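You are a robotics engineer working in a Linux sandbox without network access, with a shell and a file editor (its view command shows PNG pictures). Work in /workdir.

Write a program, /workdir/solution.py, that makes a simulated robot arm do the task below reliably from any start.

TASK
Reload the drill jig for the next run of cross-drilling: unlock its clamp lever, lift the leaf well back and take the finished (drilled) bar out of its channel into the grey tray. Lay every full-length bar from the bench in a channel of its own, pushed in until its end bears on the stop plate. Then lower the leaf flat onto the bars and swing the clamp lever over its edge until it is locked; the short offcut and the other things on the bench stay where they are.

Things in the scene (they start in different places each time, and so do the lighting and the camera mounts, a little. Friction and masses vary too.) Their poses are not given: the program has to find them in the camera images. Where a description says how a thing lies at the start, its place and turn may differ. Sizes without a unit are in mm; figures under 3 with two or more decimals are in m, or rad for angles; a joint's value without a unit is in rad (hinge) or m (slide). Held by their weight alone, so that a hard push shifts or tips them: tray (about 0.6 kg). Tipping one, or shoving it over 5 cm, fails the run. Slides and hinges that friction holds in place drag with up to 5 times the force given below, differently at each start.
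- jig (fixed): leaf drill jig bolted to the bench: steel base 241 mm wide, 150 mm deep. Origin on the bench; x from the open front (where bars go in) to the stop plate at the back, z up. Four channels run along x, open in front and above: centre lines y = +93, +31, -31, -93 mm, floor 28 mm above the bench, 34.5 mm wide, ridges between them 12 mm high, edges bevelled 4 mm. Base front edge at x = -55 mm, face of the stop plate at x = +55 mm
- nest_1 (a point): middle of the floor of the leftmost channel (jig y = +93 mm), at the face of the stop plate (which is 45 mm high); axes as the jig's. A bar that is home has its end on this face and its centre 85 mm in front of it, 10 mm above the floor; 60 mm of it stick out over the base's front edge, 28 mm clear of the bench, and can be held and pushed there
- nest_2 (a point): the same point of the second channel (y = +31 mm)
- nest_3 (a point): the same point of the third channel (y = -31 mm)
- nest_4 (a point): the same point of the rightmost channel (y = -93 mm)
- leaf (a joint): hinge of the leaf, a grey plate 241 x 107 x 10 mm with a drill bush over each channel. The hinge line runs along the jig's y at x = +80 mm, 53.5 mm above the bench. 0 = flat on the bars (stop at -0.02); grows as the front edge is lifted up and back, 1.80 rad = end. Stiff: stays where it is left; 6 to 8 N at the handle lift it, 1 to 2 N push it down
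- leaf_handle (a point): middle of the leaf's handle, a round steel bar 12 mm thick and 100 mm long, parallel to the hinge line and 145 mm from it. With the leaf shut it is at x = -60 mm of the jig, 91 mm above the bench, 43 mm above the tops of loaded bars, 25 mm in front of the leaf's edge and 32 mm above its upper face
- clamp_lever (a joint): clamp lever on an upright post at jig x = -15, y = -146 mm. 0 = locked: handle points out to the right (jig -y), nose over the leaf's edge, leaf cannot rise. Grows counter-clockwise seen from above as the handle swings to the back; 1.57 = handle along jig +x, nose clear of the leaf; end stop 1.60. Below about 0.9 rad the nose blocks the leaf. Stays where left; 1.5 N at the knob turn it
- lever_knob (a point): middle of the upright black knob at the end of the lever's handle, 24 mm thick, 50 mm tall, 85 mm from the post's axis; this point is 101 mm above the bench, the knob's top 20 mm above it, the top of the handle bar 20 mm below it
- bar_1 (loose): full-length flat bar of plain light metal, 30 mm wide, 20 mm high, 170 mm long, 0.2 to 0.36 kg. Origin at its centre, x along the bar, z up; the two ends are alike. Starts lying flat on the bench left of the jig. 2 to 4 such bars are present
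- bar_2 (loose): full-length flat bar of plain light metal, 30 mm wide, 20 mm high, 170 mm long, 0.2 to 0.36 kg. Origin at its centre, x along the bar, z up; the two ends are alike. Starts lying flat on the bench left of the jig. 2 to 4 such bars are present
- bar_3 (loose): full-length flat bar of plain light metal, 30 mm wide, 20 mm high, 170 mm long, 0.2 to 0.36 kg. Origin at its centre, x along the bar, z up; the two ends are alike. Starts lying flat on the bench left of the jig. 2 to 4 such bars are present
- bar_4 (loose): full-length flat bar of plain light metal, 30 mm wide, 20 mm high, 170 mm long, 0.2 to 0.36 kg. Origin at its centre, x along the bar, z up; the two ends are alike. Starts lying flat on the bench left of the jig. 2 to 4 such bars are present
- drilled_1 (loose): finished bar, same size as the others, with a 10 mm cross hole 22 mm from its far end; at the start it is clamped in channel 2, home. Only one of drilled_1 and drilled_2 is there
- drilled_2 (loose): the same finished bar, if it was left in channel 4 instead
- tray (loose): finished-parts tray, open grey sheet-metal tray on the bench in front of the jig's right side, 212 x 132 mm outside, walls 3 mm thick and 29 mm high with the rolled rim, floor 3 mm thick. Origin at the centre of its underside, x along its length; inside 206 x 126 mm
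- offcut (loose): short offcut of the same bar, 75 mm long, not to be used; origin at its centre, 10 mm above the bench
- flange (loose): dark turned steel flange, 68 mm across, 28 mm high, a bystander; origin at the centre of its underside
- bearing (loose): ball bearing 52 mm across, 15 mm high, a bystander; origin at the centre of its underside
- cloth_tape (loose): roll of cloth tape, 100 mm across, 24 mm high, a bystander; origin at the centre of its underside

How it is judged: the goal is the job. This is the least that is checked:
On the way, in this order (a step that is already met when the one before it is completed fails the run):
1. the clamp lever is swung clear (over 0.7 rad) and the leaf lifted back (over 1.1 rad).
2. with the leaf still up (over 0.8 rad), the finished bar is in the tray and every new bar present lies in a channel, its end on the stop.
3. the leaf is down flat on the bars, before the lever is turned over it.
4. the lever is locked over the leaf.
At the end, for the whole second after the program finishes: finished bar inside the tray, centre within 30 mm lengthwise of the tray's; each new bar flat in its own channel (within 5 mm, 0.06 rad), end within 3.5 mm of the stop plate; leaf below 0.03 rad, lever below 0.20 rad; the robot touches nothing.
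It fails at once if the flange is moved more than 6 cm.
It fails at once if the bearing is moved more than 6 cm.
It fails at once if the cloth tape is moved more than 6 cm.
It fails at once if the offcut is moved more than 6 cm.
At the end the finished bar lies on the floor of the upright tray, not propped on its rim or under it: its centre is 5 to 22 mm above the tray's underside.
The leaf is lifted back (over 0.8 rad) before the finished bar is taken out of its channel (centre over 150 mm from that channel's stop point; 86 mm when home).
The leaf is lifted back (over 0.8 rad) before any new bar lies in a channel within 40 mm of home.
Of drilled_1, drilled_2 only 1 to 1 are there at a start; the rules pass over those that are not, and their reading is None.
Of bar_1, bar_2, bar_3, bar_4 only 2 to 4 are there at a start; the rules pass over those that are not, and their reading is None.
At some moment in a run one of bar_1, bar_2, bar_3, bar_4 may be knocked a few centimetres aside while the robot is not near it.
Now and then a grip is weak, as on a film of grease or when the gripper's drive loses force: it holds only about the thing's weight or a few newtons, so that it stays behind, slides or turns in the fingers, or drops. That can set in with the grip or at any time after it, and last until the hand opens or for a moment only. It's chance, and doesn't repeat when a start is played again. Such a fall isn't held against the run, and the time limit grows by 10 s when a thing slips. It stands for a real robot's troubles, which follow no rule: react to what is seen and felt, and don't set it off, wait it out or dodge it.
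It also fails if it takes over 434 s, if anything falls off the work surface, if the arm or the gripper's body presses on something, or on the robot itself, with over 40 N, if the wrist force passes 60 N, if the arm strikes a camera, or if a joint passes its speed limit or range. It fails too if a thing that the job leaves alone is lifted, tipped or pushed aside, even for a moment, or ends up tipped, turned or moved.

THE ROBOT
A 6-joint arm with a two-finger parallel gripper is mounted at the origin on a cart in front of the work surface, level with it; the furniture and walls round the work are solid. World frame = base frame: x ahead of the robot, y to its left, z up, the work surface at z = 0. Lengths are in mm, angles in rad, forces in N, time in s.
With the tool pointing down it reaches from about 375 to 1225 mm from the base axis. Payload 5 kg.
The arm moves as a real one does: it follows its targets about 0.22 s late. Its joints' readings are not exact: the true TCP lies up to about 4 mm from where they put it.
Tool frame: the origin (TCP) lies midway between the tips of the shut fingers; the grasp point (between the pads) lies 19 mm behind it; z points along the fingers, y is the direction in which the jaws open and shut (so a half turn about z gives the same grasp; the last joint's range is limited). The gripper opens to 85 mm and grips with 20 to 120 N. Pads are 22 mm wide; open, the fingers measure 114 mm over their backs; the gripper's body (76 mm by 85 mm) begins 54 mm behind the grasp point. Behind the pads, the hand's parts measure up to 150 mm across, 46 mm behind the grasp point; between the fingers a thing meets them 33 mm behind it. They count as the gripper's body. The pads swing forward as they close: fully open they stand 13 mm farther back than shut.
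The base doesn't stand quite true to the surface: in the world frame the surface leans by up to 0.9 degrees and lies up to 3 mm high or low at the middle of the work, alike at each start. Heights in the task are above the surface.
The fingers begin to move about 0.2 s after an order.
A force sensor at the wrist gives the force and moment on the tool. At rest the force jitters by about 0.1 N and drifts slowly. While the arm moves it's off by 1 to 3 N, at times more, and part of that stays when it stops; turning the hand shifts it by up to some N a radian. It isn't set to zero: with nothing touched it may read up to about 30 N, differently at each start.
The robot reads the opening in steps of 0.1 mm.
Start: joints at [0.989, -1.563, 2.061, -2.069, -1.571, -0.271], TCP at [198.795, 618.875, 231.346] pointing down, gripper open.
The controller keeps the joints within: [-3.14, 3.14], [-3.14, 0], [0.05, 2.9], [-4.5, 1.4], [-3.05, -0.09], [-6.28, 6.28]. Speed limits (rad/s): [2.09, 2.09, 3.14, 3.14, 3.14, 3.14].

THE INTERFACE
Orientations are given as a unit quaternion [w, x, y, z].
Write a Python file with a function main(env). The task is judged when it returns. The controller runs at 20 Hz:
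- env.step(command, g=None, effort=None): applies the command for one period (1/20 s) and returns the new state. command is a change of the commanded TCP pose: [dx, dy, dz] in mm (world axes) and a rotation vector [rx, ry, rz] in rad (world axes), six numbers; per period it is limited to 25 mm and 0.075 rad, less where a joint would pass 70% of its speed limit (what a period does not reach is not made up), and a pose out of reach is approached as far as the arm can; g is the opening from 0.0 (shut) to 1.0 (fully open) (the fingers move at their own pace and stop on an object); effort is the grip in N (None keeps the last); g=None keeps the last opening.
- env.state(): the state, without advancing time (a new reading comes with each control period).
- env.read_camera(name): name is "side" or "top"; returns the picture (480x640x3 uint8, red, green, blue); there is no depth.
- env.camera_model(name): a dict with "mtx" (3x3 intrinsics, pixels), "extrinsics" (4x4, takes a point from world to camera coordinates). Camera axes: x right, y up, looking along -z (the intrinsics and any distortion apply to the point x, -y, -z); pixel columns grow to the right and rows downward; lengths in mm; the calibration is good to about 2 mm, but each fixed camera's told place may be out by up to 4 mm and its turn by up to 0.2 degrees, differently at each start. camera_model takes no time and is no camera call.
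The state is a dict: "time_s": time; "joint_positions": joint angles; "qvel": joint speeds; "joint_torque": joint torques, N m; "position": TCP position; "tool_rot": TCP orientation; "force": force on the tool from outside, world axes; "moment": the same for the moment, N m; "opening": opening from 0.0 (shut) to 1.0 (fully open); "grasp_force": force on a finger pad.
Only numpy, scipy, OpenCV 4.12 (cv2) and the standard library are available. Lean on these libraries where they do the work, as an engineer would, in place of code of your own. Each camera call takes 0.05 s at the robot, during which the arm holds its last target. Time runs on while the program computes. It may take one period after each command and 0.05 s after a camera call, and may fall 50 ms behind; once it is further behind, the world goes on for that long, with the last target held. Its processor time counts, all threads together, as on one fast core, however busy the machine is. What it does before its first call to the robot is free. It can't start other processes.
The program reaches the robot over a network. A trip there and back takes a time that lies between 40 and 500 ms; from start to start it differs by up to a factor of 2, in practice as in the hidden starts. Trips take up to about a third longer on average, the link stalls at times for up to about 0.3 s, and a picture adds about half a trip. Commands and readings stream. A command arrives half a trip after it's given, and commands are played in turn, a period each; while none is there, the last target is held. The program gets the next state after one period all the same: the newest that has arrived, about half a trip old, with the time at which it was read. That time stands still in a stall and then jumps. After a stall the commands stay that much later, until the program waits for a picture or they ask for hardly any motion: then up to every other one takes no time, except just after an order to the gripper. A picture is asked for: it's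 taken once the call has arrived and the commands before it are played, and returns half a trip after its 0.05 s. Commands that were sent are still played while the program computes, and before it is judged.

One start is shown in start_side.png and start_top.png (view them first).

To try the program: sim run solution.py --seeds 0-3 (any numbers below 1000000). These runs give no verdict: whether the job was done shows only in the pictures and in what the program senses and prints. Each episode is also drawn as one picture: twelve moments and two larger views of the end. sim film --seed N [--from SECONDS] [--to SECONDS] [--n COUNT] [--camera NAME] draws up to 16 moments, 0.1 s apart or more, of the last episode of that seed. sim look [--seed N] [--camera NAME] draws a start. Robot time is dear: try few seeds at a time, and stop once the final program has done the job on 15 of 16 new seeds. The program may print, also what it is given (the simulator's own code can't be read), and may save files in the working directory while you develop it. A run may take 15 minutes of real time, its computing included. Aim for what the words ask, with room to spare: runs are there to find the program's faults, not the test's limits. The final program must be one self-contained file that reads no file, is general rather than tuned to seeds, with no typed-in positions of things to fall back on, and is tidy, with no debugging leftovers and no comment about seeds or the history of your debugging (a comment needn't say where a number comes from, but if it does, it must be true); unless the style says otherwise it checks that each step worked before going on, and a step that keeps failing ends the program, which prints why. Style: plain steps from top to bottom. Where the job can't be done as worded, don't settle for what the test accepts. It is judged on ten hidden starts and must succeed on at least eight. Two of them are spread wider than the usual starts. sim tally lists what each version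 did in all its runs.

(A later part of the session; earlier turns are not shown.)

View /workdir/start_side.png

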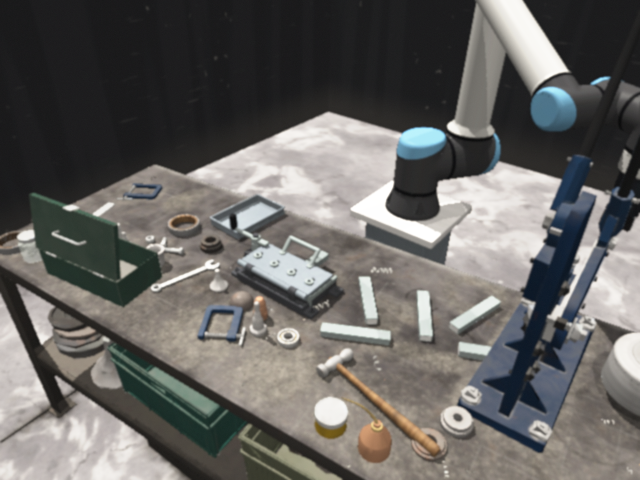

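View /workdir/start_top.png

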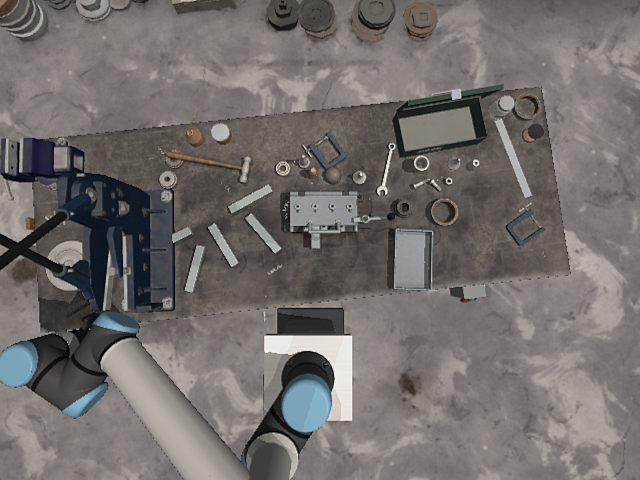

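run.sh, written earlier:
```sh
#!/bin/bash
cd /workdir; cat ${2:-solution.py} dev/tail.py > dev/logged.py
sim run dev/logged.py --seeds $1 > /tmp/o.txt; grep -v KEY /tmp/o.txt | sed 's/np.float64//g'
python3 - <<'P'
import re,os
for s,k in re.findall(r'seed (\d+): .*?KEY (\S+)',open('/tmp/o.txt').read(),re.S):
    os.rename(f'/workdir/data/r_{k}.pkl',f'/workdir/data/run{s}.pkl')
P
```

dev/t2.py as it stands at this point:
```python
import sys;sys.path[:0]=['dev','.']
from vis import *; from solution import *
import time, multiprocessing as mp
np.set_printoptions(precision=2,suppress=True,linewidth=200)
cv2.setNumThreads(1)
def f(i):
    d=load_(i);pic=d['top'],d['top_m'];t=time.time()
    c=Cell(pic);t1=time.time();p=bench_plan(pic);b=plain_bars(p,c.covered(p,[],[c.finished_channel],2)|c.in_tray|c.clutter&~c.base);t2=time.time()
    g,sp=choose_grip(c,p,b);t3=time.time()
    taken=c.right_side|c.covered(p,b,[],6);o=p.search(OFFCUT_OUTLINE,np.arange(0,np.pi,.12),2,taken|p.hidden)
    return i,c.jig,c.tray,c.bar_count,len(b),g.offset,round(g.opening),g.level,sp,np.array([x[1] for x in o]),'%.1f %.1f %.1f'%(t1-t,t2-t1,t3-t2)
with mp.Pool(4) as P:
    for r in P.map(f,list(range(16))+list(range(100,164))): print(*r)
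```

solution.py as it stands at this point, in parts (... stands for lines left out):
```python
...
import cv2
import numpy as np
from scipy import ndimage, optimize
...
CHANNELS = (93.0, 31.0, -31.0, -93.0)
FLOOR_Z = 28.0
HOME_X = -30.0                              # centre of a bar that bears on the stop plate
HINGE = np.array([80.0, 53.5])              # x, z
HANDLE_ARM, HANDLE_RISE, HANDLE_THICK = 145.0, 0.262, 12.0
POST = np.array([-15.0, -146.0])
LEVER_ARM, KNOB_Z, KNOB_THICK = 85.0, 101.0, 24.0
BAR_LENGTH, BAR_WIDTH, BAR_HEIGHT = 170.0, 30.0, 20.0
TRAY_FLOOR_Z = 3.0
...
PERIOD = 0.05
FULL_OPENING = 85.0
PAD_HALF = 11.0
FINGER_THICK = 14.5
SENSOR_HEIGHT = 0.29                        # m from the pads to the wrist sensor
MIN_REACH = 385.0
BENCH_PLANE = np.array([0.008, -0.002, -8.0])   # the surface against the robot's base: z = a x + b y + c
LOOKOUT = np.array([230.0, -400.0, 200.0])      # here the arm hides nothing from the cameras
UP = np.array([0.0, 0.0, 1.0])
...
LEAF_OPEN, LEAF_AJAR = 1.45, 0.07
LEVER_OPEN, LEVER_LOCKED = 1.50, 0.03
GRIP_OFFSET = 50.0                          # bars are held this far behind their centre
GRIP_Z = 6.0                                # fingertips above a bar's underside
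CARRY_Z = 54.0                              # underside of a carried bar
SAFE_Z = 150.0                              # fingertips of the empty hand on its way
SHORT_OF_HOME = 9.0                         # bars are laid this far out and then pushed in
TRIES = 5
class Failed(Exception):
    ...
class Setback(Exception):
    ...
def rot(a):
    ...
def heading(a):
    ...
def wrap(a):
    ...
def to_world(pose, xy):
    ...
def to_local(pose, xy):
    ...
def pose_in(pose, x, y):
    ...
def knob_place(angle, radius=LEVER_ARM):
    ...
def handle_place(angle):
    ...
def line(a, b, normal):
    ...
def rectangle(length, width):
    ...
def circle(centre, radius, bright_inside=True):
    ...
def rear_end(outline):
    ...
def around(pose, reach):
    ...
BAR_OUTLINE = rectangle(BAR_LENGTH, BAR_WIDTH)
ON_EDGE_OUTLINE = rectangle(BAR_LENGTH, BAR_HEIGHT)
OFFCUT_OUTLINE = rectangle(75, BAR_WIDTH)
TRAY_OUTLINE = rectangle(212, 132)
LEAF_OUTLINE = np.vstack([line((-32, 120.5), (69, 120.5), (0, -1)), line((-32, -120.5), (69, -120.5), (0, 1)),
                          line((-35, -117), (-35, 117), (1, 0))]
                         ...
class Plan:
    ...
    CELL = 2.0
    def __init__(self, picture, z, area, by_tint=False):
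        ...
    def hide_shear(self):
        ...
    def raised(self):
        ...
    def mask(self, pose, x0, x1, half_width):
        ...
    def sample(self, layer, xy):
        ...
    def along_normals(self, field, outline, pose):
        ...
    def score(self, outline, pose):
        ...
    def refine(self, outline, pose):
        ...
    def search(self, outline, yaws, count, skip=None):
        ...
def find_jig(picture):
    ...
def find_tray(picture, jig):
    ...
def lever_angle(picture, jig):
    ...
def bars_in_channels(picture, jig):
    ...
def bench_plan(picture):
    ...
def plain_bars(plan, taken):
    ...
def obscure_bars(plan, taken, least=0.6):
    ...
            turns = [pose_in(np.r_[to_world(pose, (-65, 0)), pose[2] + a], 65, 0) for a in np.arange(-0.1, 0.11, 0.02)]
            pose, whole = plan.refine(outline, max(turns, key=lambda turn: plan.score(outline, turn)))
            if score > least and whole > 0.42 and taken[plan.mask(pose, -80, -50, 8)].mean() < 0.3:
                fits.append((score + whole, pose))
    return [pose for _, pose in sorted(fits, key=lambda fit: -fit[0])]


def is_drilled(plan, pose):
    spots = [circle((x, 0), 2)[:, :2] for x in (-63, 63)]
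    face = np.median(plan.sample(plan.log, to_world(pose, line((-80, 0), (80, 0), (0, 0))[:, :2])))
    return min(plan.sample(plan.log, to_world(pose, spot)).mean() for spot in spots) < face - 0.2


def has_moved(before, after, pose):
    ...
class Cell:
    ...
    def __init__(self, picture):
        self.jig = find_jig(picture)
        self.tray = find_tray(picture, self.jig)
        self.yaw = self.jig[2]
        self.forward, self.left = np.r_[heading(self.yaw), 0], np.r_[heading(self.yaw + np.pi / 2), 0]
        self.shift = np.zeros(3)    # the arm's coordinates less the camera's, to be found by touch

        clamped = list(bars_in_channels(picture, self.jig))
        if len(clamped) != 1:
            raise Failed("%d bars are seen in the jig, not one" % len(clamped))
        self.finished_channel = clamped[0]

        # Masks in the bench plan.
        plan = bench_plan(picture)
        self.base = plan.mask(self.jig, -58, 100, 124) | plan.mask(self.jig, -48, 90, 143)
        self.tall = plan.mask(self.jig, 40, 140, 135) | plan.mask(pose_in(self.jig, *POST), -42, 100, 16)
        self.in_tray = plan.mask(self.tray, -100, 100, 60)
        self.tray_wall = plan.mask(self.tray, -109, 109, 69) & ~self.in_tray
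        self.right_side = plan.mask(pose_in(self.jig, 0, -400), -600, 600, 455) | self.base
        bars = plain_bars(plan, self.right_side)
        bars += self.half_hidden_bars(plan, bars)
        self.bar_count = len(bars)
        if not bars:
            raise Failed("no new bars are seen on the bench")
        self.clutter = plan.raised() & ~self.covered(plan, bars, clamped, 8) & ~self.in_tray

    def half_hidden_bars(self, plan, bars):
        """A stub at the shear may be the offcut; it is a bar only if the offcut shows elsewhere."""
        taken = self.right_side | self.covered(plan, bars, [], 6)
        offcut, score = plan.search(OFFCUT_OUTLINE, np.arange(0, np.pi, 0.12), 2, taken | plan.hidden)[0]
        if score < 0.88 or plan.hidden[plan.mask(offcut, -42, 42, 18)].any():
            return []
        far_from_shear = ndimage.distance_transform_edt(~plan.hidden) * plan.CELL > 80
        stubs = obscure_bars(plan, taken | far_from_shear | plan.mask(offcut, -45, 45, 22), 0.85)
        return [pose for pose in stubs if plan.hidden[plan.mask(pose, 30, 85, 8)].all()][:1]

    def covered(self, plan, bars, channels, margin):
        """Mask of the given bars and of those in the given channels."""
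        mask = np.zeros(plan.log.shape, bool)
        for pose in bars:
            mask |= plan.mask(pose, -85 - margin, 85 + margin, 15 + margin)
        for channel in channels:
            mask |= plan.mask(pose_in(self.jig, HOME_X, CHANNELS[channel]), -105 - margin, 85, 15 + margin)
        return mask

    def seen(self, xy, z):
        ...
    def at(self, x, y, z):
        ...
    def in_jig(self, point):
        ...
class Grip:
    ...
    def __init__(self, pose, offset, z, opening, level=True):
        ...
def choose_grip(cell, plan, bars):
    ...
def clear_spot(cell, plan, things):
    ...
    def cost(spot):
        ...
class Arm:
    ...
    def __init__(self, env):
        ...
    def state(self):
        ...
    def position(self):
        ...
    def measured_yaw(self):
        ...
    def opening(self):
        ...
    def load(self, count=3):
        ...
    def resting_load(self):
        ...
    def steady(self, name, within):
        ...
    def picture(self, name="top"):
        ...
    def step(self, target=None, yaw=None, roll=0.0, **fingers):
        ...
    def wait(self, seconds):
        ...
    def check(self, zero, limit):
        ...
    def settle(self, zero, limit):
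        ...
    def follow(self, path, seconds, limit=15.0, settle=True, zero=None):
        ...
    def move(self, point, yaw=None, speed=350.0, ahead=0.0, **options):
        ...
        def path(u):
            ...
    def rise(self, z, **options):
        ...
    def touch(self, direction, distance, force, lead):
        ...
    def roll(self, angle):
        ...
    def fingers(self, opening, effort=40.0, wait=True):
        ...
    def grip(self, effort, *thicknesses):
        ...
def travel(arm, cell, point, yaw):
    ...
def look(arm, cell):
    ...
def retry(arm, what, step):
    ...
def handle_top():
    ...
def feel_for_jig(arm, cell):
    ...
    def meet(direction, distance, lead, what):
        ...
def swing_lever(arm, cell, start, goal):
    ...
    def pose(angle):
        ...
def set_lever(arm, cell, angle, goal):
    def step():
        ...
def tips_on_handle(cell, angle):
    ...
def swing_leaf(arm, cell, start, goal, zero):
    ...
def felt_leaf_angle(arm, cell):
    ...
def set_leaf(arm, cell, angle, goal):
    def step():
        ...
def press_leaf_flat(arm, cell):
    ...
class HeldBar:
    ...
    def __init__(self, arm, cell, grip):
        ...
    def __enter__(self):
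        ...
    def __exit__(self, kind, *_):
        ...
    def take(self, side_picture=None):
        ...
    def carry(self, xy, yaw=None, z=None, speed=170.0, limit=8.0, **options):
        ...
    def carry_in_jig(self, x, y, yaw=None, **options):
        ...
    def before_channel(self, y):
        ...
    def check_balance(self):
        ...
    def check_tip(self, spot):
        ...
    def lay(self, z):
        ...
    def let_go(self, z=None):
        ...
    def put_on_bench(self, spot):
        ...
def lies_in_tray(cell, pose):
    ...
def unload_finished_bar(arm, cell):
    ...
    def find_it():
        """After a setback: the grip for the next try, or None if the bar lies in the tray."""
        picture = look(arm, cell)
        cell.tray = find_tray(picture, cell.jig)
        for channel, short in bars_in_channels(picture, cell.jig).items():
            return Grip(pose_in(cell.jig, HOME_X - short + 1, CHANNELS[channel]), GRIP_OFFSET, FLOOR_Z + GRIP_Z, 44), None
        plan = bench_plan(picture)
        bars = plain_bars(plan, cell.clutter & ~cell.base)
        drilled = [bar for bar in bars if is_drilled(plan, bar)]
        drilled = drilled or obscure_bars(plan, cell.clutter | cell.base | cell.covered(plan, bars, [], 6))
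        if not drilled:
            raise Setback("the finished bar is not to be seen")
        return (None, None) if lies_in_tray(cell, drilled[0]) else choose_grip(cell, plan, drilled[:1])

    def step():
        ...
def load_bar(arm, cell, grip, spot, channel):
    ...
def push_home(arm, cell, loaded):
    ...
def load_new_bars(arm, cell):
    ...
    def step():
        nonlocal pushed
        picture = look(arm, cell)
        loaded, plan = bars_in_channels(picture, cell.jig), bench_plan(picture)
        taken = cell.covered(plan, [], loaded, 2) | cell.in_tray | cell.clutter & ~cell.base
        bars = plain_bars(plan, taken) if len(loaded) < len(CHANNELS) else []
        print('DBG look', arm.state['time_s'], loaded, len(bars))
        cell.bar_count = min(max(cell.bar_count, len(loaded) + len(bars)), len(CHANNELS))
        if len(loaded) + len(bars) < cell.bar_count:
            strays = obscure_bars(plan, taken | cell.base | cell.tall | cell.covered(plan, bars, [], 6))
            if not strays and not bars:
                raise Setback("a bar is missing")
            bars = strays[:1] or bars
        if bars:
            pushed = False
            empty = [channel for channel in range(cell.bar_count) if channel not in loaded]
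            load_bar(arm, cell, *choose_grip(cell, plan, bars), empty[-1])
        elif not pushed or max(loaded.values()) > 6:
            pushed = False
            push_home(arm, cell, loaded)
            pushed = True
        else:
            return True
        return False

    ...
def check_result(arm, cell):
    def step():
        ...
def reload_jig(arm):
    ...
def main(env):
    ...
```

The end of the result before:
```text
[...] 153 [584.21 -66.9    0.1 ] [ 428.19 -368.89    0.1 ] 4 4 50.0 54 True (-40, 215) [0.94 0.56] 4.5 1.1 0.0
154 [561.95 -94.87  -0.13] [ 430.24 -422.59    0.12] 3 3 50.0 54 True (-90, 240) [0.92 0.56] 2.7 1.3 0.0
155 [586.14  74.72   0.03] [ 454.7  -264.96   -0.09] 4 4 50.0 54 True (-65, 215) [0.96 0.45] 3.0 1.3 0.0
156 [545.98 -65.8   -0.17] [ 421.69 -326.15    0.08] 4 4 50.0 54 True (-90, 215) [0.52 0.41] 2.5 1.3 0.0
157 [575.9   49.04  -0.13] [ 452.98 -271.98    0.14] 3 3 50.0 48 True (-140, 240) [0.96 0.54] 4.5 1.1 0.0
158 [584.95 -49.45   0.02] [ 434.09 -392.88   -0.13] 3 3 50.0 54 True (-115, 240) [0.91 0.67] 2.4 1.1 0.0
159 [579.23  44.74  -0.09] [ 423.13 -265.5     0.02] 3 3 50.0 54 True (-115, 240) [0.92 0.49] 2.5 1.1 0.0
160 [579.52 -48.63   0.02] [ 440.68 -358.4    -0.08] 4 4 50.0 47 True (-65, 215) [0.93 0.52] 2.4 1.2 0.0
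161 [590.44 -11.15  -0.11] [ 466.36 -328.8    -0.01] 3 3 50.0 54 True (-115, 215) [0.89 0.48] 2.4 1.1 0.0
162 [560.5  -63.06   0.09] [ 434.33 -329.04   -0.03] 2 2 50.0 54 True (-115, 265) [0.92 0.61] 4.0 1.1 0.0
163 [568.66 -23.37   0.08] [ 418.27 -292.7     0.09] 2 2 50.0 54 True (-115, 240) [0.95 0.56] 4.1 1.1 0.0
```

```bash
cd /workdir; python3 - <<'E'
s=open('solution.py').read()
s=s.replace("""        self.right_side = plan.mask(pose_in(self.jig, 0, -400), -600, 600, 455) | self.base
        bars = plain_bars(plan, self.right_side)
        bars += self.half_hidden_bars(plan, bars)
""","""        taken = self.base | self.covered(plan, [], clamped, 2) | plan.mask(pose_in(self.jig, 0, -500), -600, 600, 400)
        bars = plain_bars(plan, taken)
        bars += half_hidden_bars(plan, taken | self.covered(plan, bars, [], 6))
""")
a=s.index('    def half_hidden_bars');b=s.index('    def covered')
s=s[:a]+s[b:]
s=s.replace('''def is_drilled''','''def half_hidden_bars(plan, taken):
    """A short stub at the shear may be the offcut; it is a bar only if the offcut shows elsewhere."""
    offcut, score = plan.search(OFFCUT_OUTLINE, np.arange(0, np.pi, 0.12), 2, taken | plan.hidden)[0]
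    if score < 0.88 or plan.hidden[plan.mask(offcut, -42, 42, 18)].any():
        return []
    far_from_shear = ndimage.distance_transform_edt(~plan.hidden) * plan.CELL > 80
    stubs = obscure_bars(plan, taken | far_from_shear | plan.mask(offcut, -45, 45, 22), 0.85)
    return [pose for pose in stubs if plan.hidden[plan.mask(pose, 30, 85, 8)].all()][:1]


def is_drilled''')
s=s.replace("bars = plain_bars(plan, cell.clutter & ~cell.base)","bars = plain_bars(plan, plan.hidden)")
s=s.replace("| cell.in_tray | cell.clutter & ~cell.base\n","| cell.in_tray\n").replace("taken | cell.base | cell.tall |","taken | cell.clutter | cell.base | cell.tall |")
s=s.replace("bars = plain_bars(plan, plan.hidden)","bars = plain_bars(plan, cell.tall)")
open('solution.py','w').write(s)
s=open('dev/t2.py').read()
s=s.replace("|c.clutter&~c.base","").replace("    taken=c.right","    #").replace("np.array([x[1] for x in o])","''").replace("return i,c.jig,c.tray,c.bar_count,len(b),","return '%d:%d/%d'%(i,c.bar_count,len(b)),#").replace("print(*r)","print(*r,end=' ')")
open('dev/t2.py','w').write(s)
E
OMP_NUM_THREADS=1 python3 dev/t2.py; dev/run.sh 0-3
```

```text
0:3/3 1:4/4 2:3/3 3:3/3 4:2/2 5:2/2 6:4/4 7:4/4 8:3/3 9:3/3 10:3/3 11:4/4 12:2/2 13:2/2 14:4/4 15:3/3 100:2/2 101:3/3 102:2/2 103:2/2 104:2/2 105:3/4 106:3/3 107:3/3 108:2/2 109:2/2 110:2/2 111:2/2 112:3/3 113:3/3 114:2/2 115:4/4 116:4/4 117:2/2 118:3/3 119:2/2 120:3/3 121:2/2 122:2/2 123:4/4 124:3/3 125:4/4 126:4/4 127:4/4 128:2/2 129:3/3 130:3/3 131:2/2 132:2/2 133:4/4 134:4/4 135:2/2 136:3/3 137:2/2 138:3/3 139:4/4 140:3/3 141:2/2 142:2/2 143:4/4 144:4/4 145:4/4 146:4/4 147:4/4 148:4/4 149:3/3 150:4/4 151:2/2 152:2/2 153:4/4 154:3/3 155:4/4 156:4/4 157:3/3 158:3/3 159:3/3 160:4/4 161:3/3 162:2/2 163:2/2 seed 0: ran (225.06 s, 16.87 s of it while the program computed)
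  peaks (forces smoothed over 0.04 s; joint_speed as a share of its limit): {'wrist_N': 21.29, 'joint_speed': 0.62}
  printed:
    /workdir/dev/logged.py:276: RuntimeWarning: Mean of empty slice.
      if score > least and whole > 0.42 and taken[plan.mask(pose, -80, -50, 8)].mean() < 0.3:
    numpy/_core/_methods.py:144: RuntimeWarning: invalid value encountered in scalar divide
      ret = ret.dtype.type(ret / rcount)
    DBG shift [-6.04  0.29 -0.25] [579.45 -82.3   -0.19] 3 37.75
    DBG leaf 1.4377335580606878
    DBG balance 2.43 0.014
    DBG balance 0.53 0.053
    87 s, unloading the finished bar: the bar has turned in the fingers
    103 s, unloading the finished bar: the fingers shut to 0 mm
    121 s, unloading the finished bar: the fingers shut to 0 mm
    139 s, unloading the finished bar: the fingers shut to 0 mm
    DBG look 145.4417 {} 3
    DBG balance 2.69 0.007
    DBG balance 2.36 0.013
    DBG tip 0.94 [-0.35 -0.13]
    DBG balance 2.47 0.028
    DBG lay 2.6561503784573617
    DBG look 177.2 {2: (7.802647878244002)} 2
    184 s, loading the new bars: the bar has been knocked aside
    DBG look 187.025 {2: (7.789073931178464)} 2
    194 s, loading the new bars: the bar has been knocked aside
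    DBG look 197.0583 {2: (7.7943674112176495)} 2
    203 s, loading the new bars: the bar has been knocked aside
    DBG look 206.8333 {2: (7.802647878244002)} 2
    213 s, loading the new bars: the bar has been knocked aside
    DBG look 216.7333 {2: (7.79505824299666)} 2
    223 s, loading the new bars: the bar has been knocked aside
    Stopped: loading the new bars keeps going wrong
seed 1: ran (313.98 s, 6.29 s of it while the program computed)
  peaks (forces smoothed over 0.04 s; joint_speed as a share of its limit): {'wrist_N': 22.22, 'joint_speed': 0.52}
  printed:
    DBG shift [-1.19 -4.1  -0.39] [554.31  63.     0.13] 4 37.8583
    DBG leaf 1.4388853090317673
    DBG balance 3.21 0.005
    DBG balance 4.18 0.035
    DBG lay 1.0137981533504163
    DBG look 94.8417 {} 3
    DBG balance 2.4 0.005
    DBG balance 1.91 0.012
    DBG tip 0.94 [ 3.32 -0.36]
    DBG balance 1.99 0.015
    DBG lay 0.7486233842165646
    DBG look 131.0333 {3: (11.2648908562674)} 3
    DBG balance 2.31 0.003
    DBG balance 1.88 0.015
    DBG tip 0.92 [ 2.58 -0.33]
    DBG balance 1.91 0.014
    DBG lay 0.46977008848903523
    DBG look 162.15 {2: (9.907261423051096), 3: (11.260543411223708)} 2
    DBG balance 2.48 0.005
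    DBG balance 1.91 0.014
    DBG tip 0.92 [3.5  0.12]
    DBG balance 1.83 0.015
    DBG lay 0.7715490018966804
    DBG look 196.9333 {1: (11.562135118552732), 2: (9.893602616159583), 3: (11.312362920566201)} 1
    DBG balance 3.51 -0.0
    DBG balance 2.82 0.013
    DBG tip 0.92 [3.52 0.02]
    DBG balance 2.89 0.009
    DBG lay 0.8985726991678575
    DBG look 231.35 {0: (11.38297702843316), 1: (11.559538518746422), 2: (9.911980169518685), 3: (11.299008123439165)} 0
    DBG home 0.013711576967679662
    DBG home 0.01747079089285819
    DBG home 0.07595302689384198
    DBG home 0.1863197019032441
    DBG look 266.8333 {0: (0.3468512598580844), 1: (0.5231166939509819), 2: (0.37934764880034777), 3: (1.0517132890694967)} 0
    DBG leaf 0.07046274072310293
    DBG press True -0.30765579176573965
    DBG end {0: (0.3544903345820245), 1: (0.5173529857672889), 2: (0.683478811307964), 3: (1.022581585574045)} 0.00999999999999994
    Done: 4 bars are clamped in the jig.
seed 2: stopped at 114.93 s: the force at the wrist passed 60 N (114.93 s, 3.22 s of it while the program computed)
  peaks (forces smoothed over 0.04 s; joint_speed as a share of its limit): {'wrist_N': 61.88, 'joint_speed': 0.42}
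  printed:
    DBG shift [-6.77 -0.53 -0.29] [562.67 -90.61  -0.17] 3 38.35
    DBG leaf 1.4368933063654992
    DBG balance 2.78 -0.0
    DBG balance 4.95 -0.153
    88 s, unloading the finished bar: the bar has turned in the fingers
    DBG balance 2.64 -0.001
    DBG balance 2.89 -0.001
seed 3: ran (283.35 s, 7.48 s of it while the program computed)
  peaks (forces smoothed over 0.04 s; joint_speed as a share of its limit): {'wrist_N': 26.46, 'joint_speed': 0.52}
  printed:
    DBG shift [-3.3   3.52 -0.34] [574.07  18.53   0.01] 3 41.9333
    DBG leaf 1.4369278999374124
    DBG balance 2.7 0.004
    DBG balance 2.82 -0.003
    DBG lay 1.1484167062342046
    DBG look 101.075 {} 3
    DBG balance 2.38 0.006
    DBG balance 2.19 0.013
    DBG tip 0.96 [-0.04 -1.01]
    DBG balance 2.33 0.013
    DBG lay 0.23672450489539898
    DBG look 134.075 {2: (7.3085539567462945)} 2
    DBG balance 3.52 0.014
    DBG balance 2.77 0.013
    DBG tip 0.94 [3.98 0.96]
    DBG balance 3.02 0.008
    DBG lay 0.8964539119049064
    DBG look 167.8667 {1: (10.710962838705015), 2: (7.3078207704112685)} 1
    DBG balance 3.28 0.002
    DBG balance 2.57 0.011
    DBG tip 0.95 [2.04 0.98]
    DBG balance 2.68 0.009
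    200 s, loading the new bars: the hand met 16 N
    DBG look 203.05 {0: (12.181496316470287), 1: (10.710962838705015), 2: (7.3078207704112685)} 0
    DBG home -0.2973998566133105
    DBG home 0.056226944336657425
    DBG home 0.44533301163012595
    DBG look 233.6583 {0: (0.118823111484744), 1: (0.7012442157253105), 2: (1.2864830704839108)} 0
    DBG leaf 0.06752222884394182
    DBG press True -0.32581736277269613
    DBG end {0: (0.118823111484744), 1: (0.7012442157253105), 2: (1.2867210481782223)} 0.029999999999999943
    Done: 3 bars are clamped in the jig.
seed 0 drawn, picture: /workdir/pics/film_30_0.png
seed 1 drawn, picture: /workdir/pics/film_30_1.png
seed 2 drawn, picture: /workdir/pics/film_30_2.png
seed 3 drawn, picture: /workdir/pics/film_30_3.png
4 run
```

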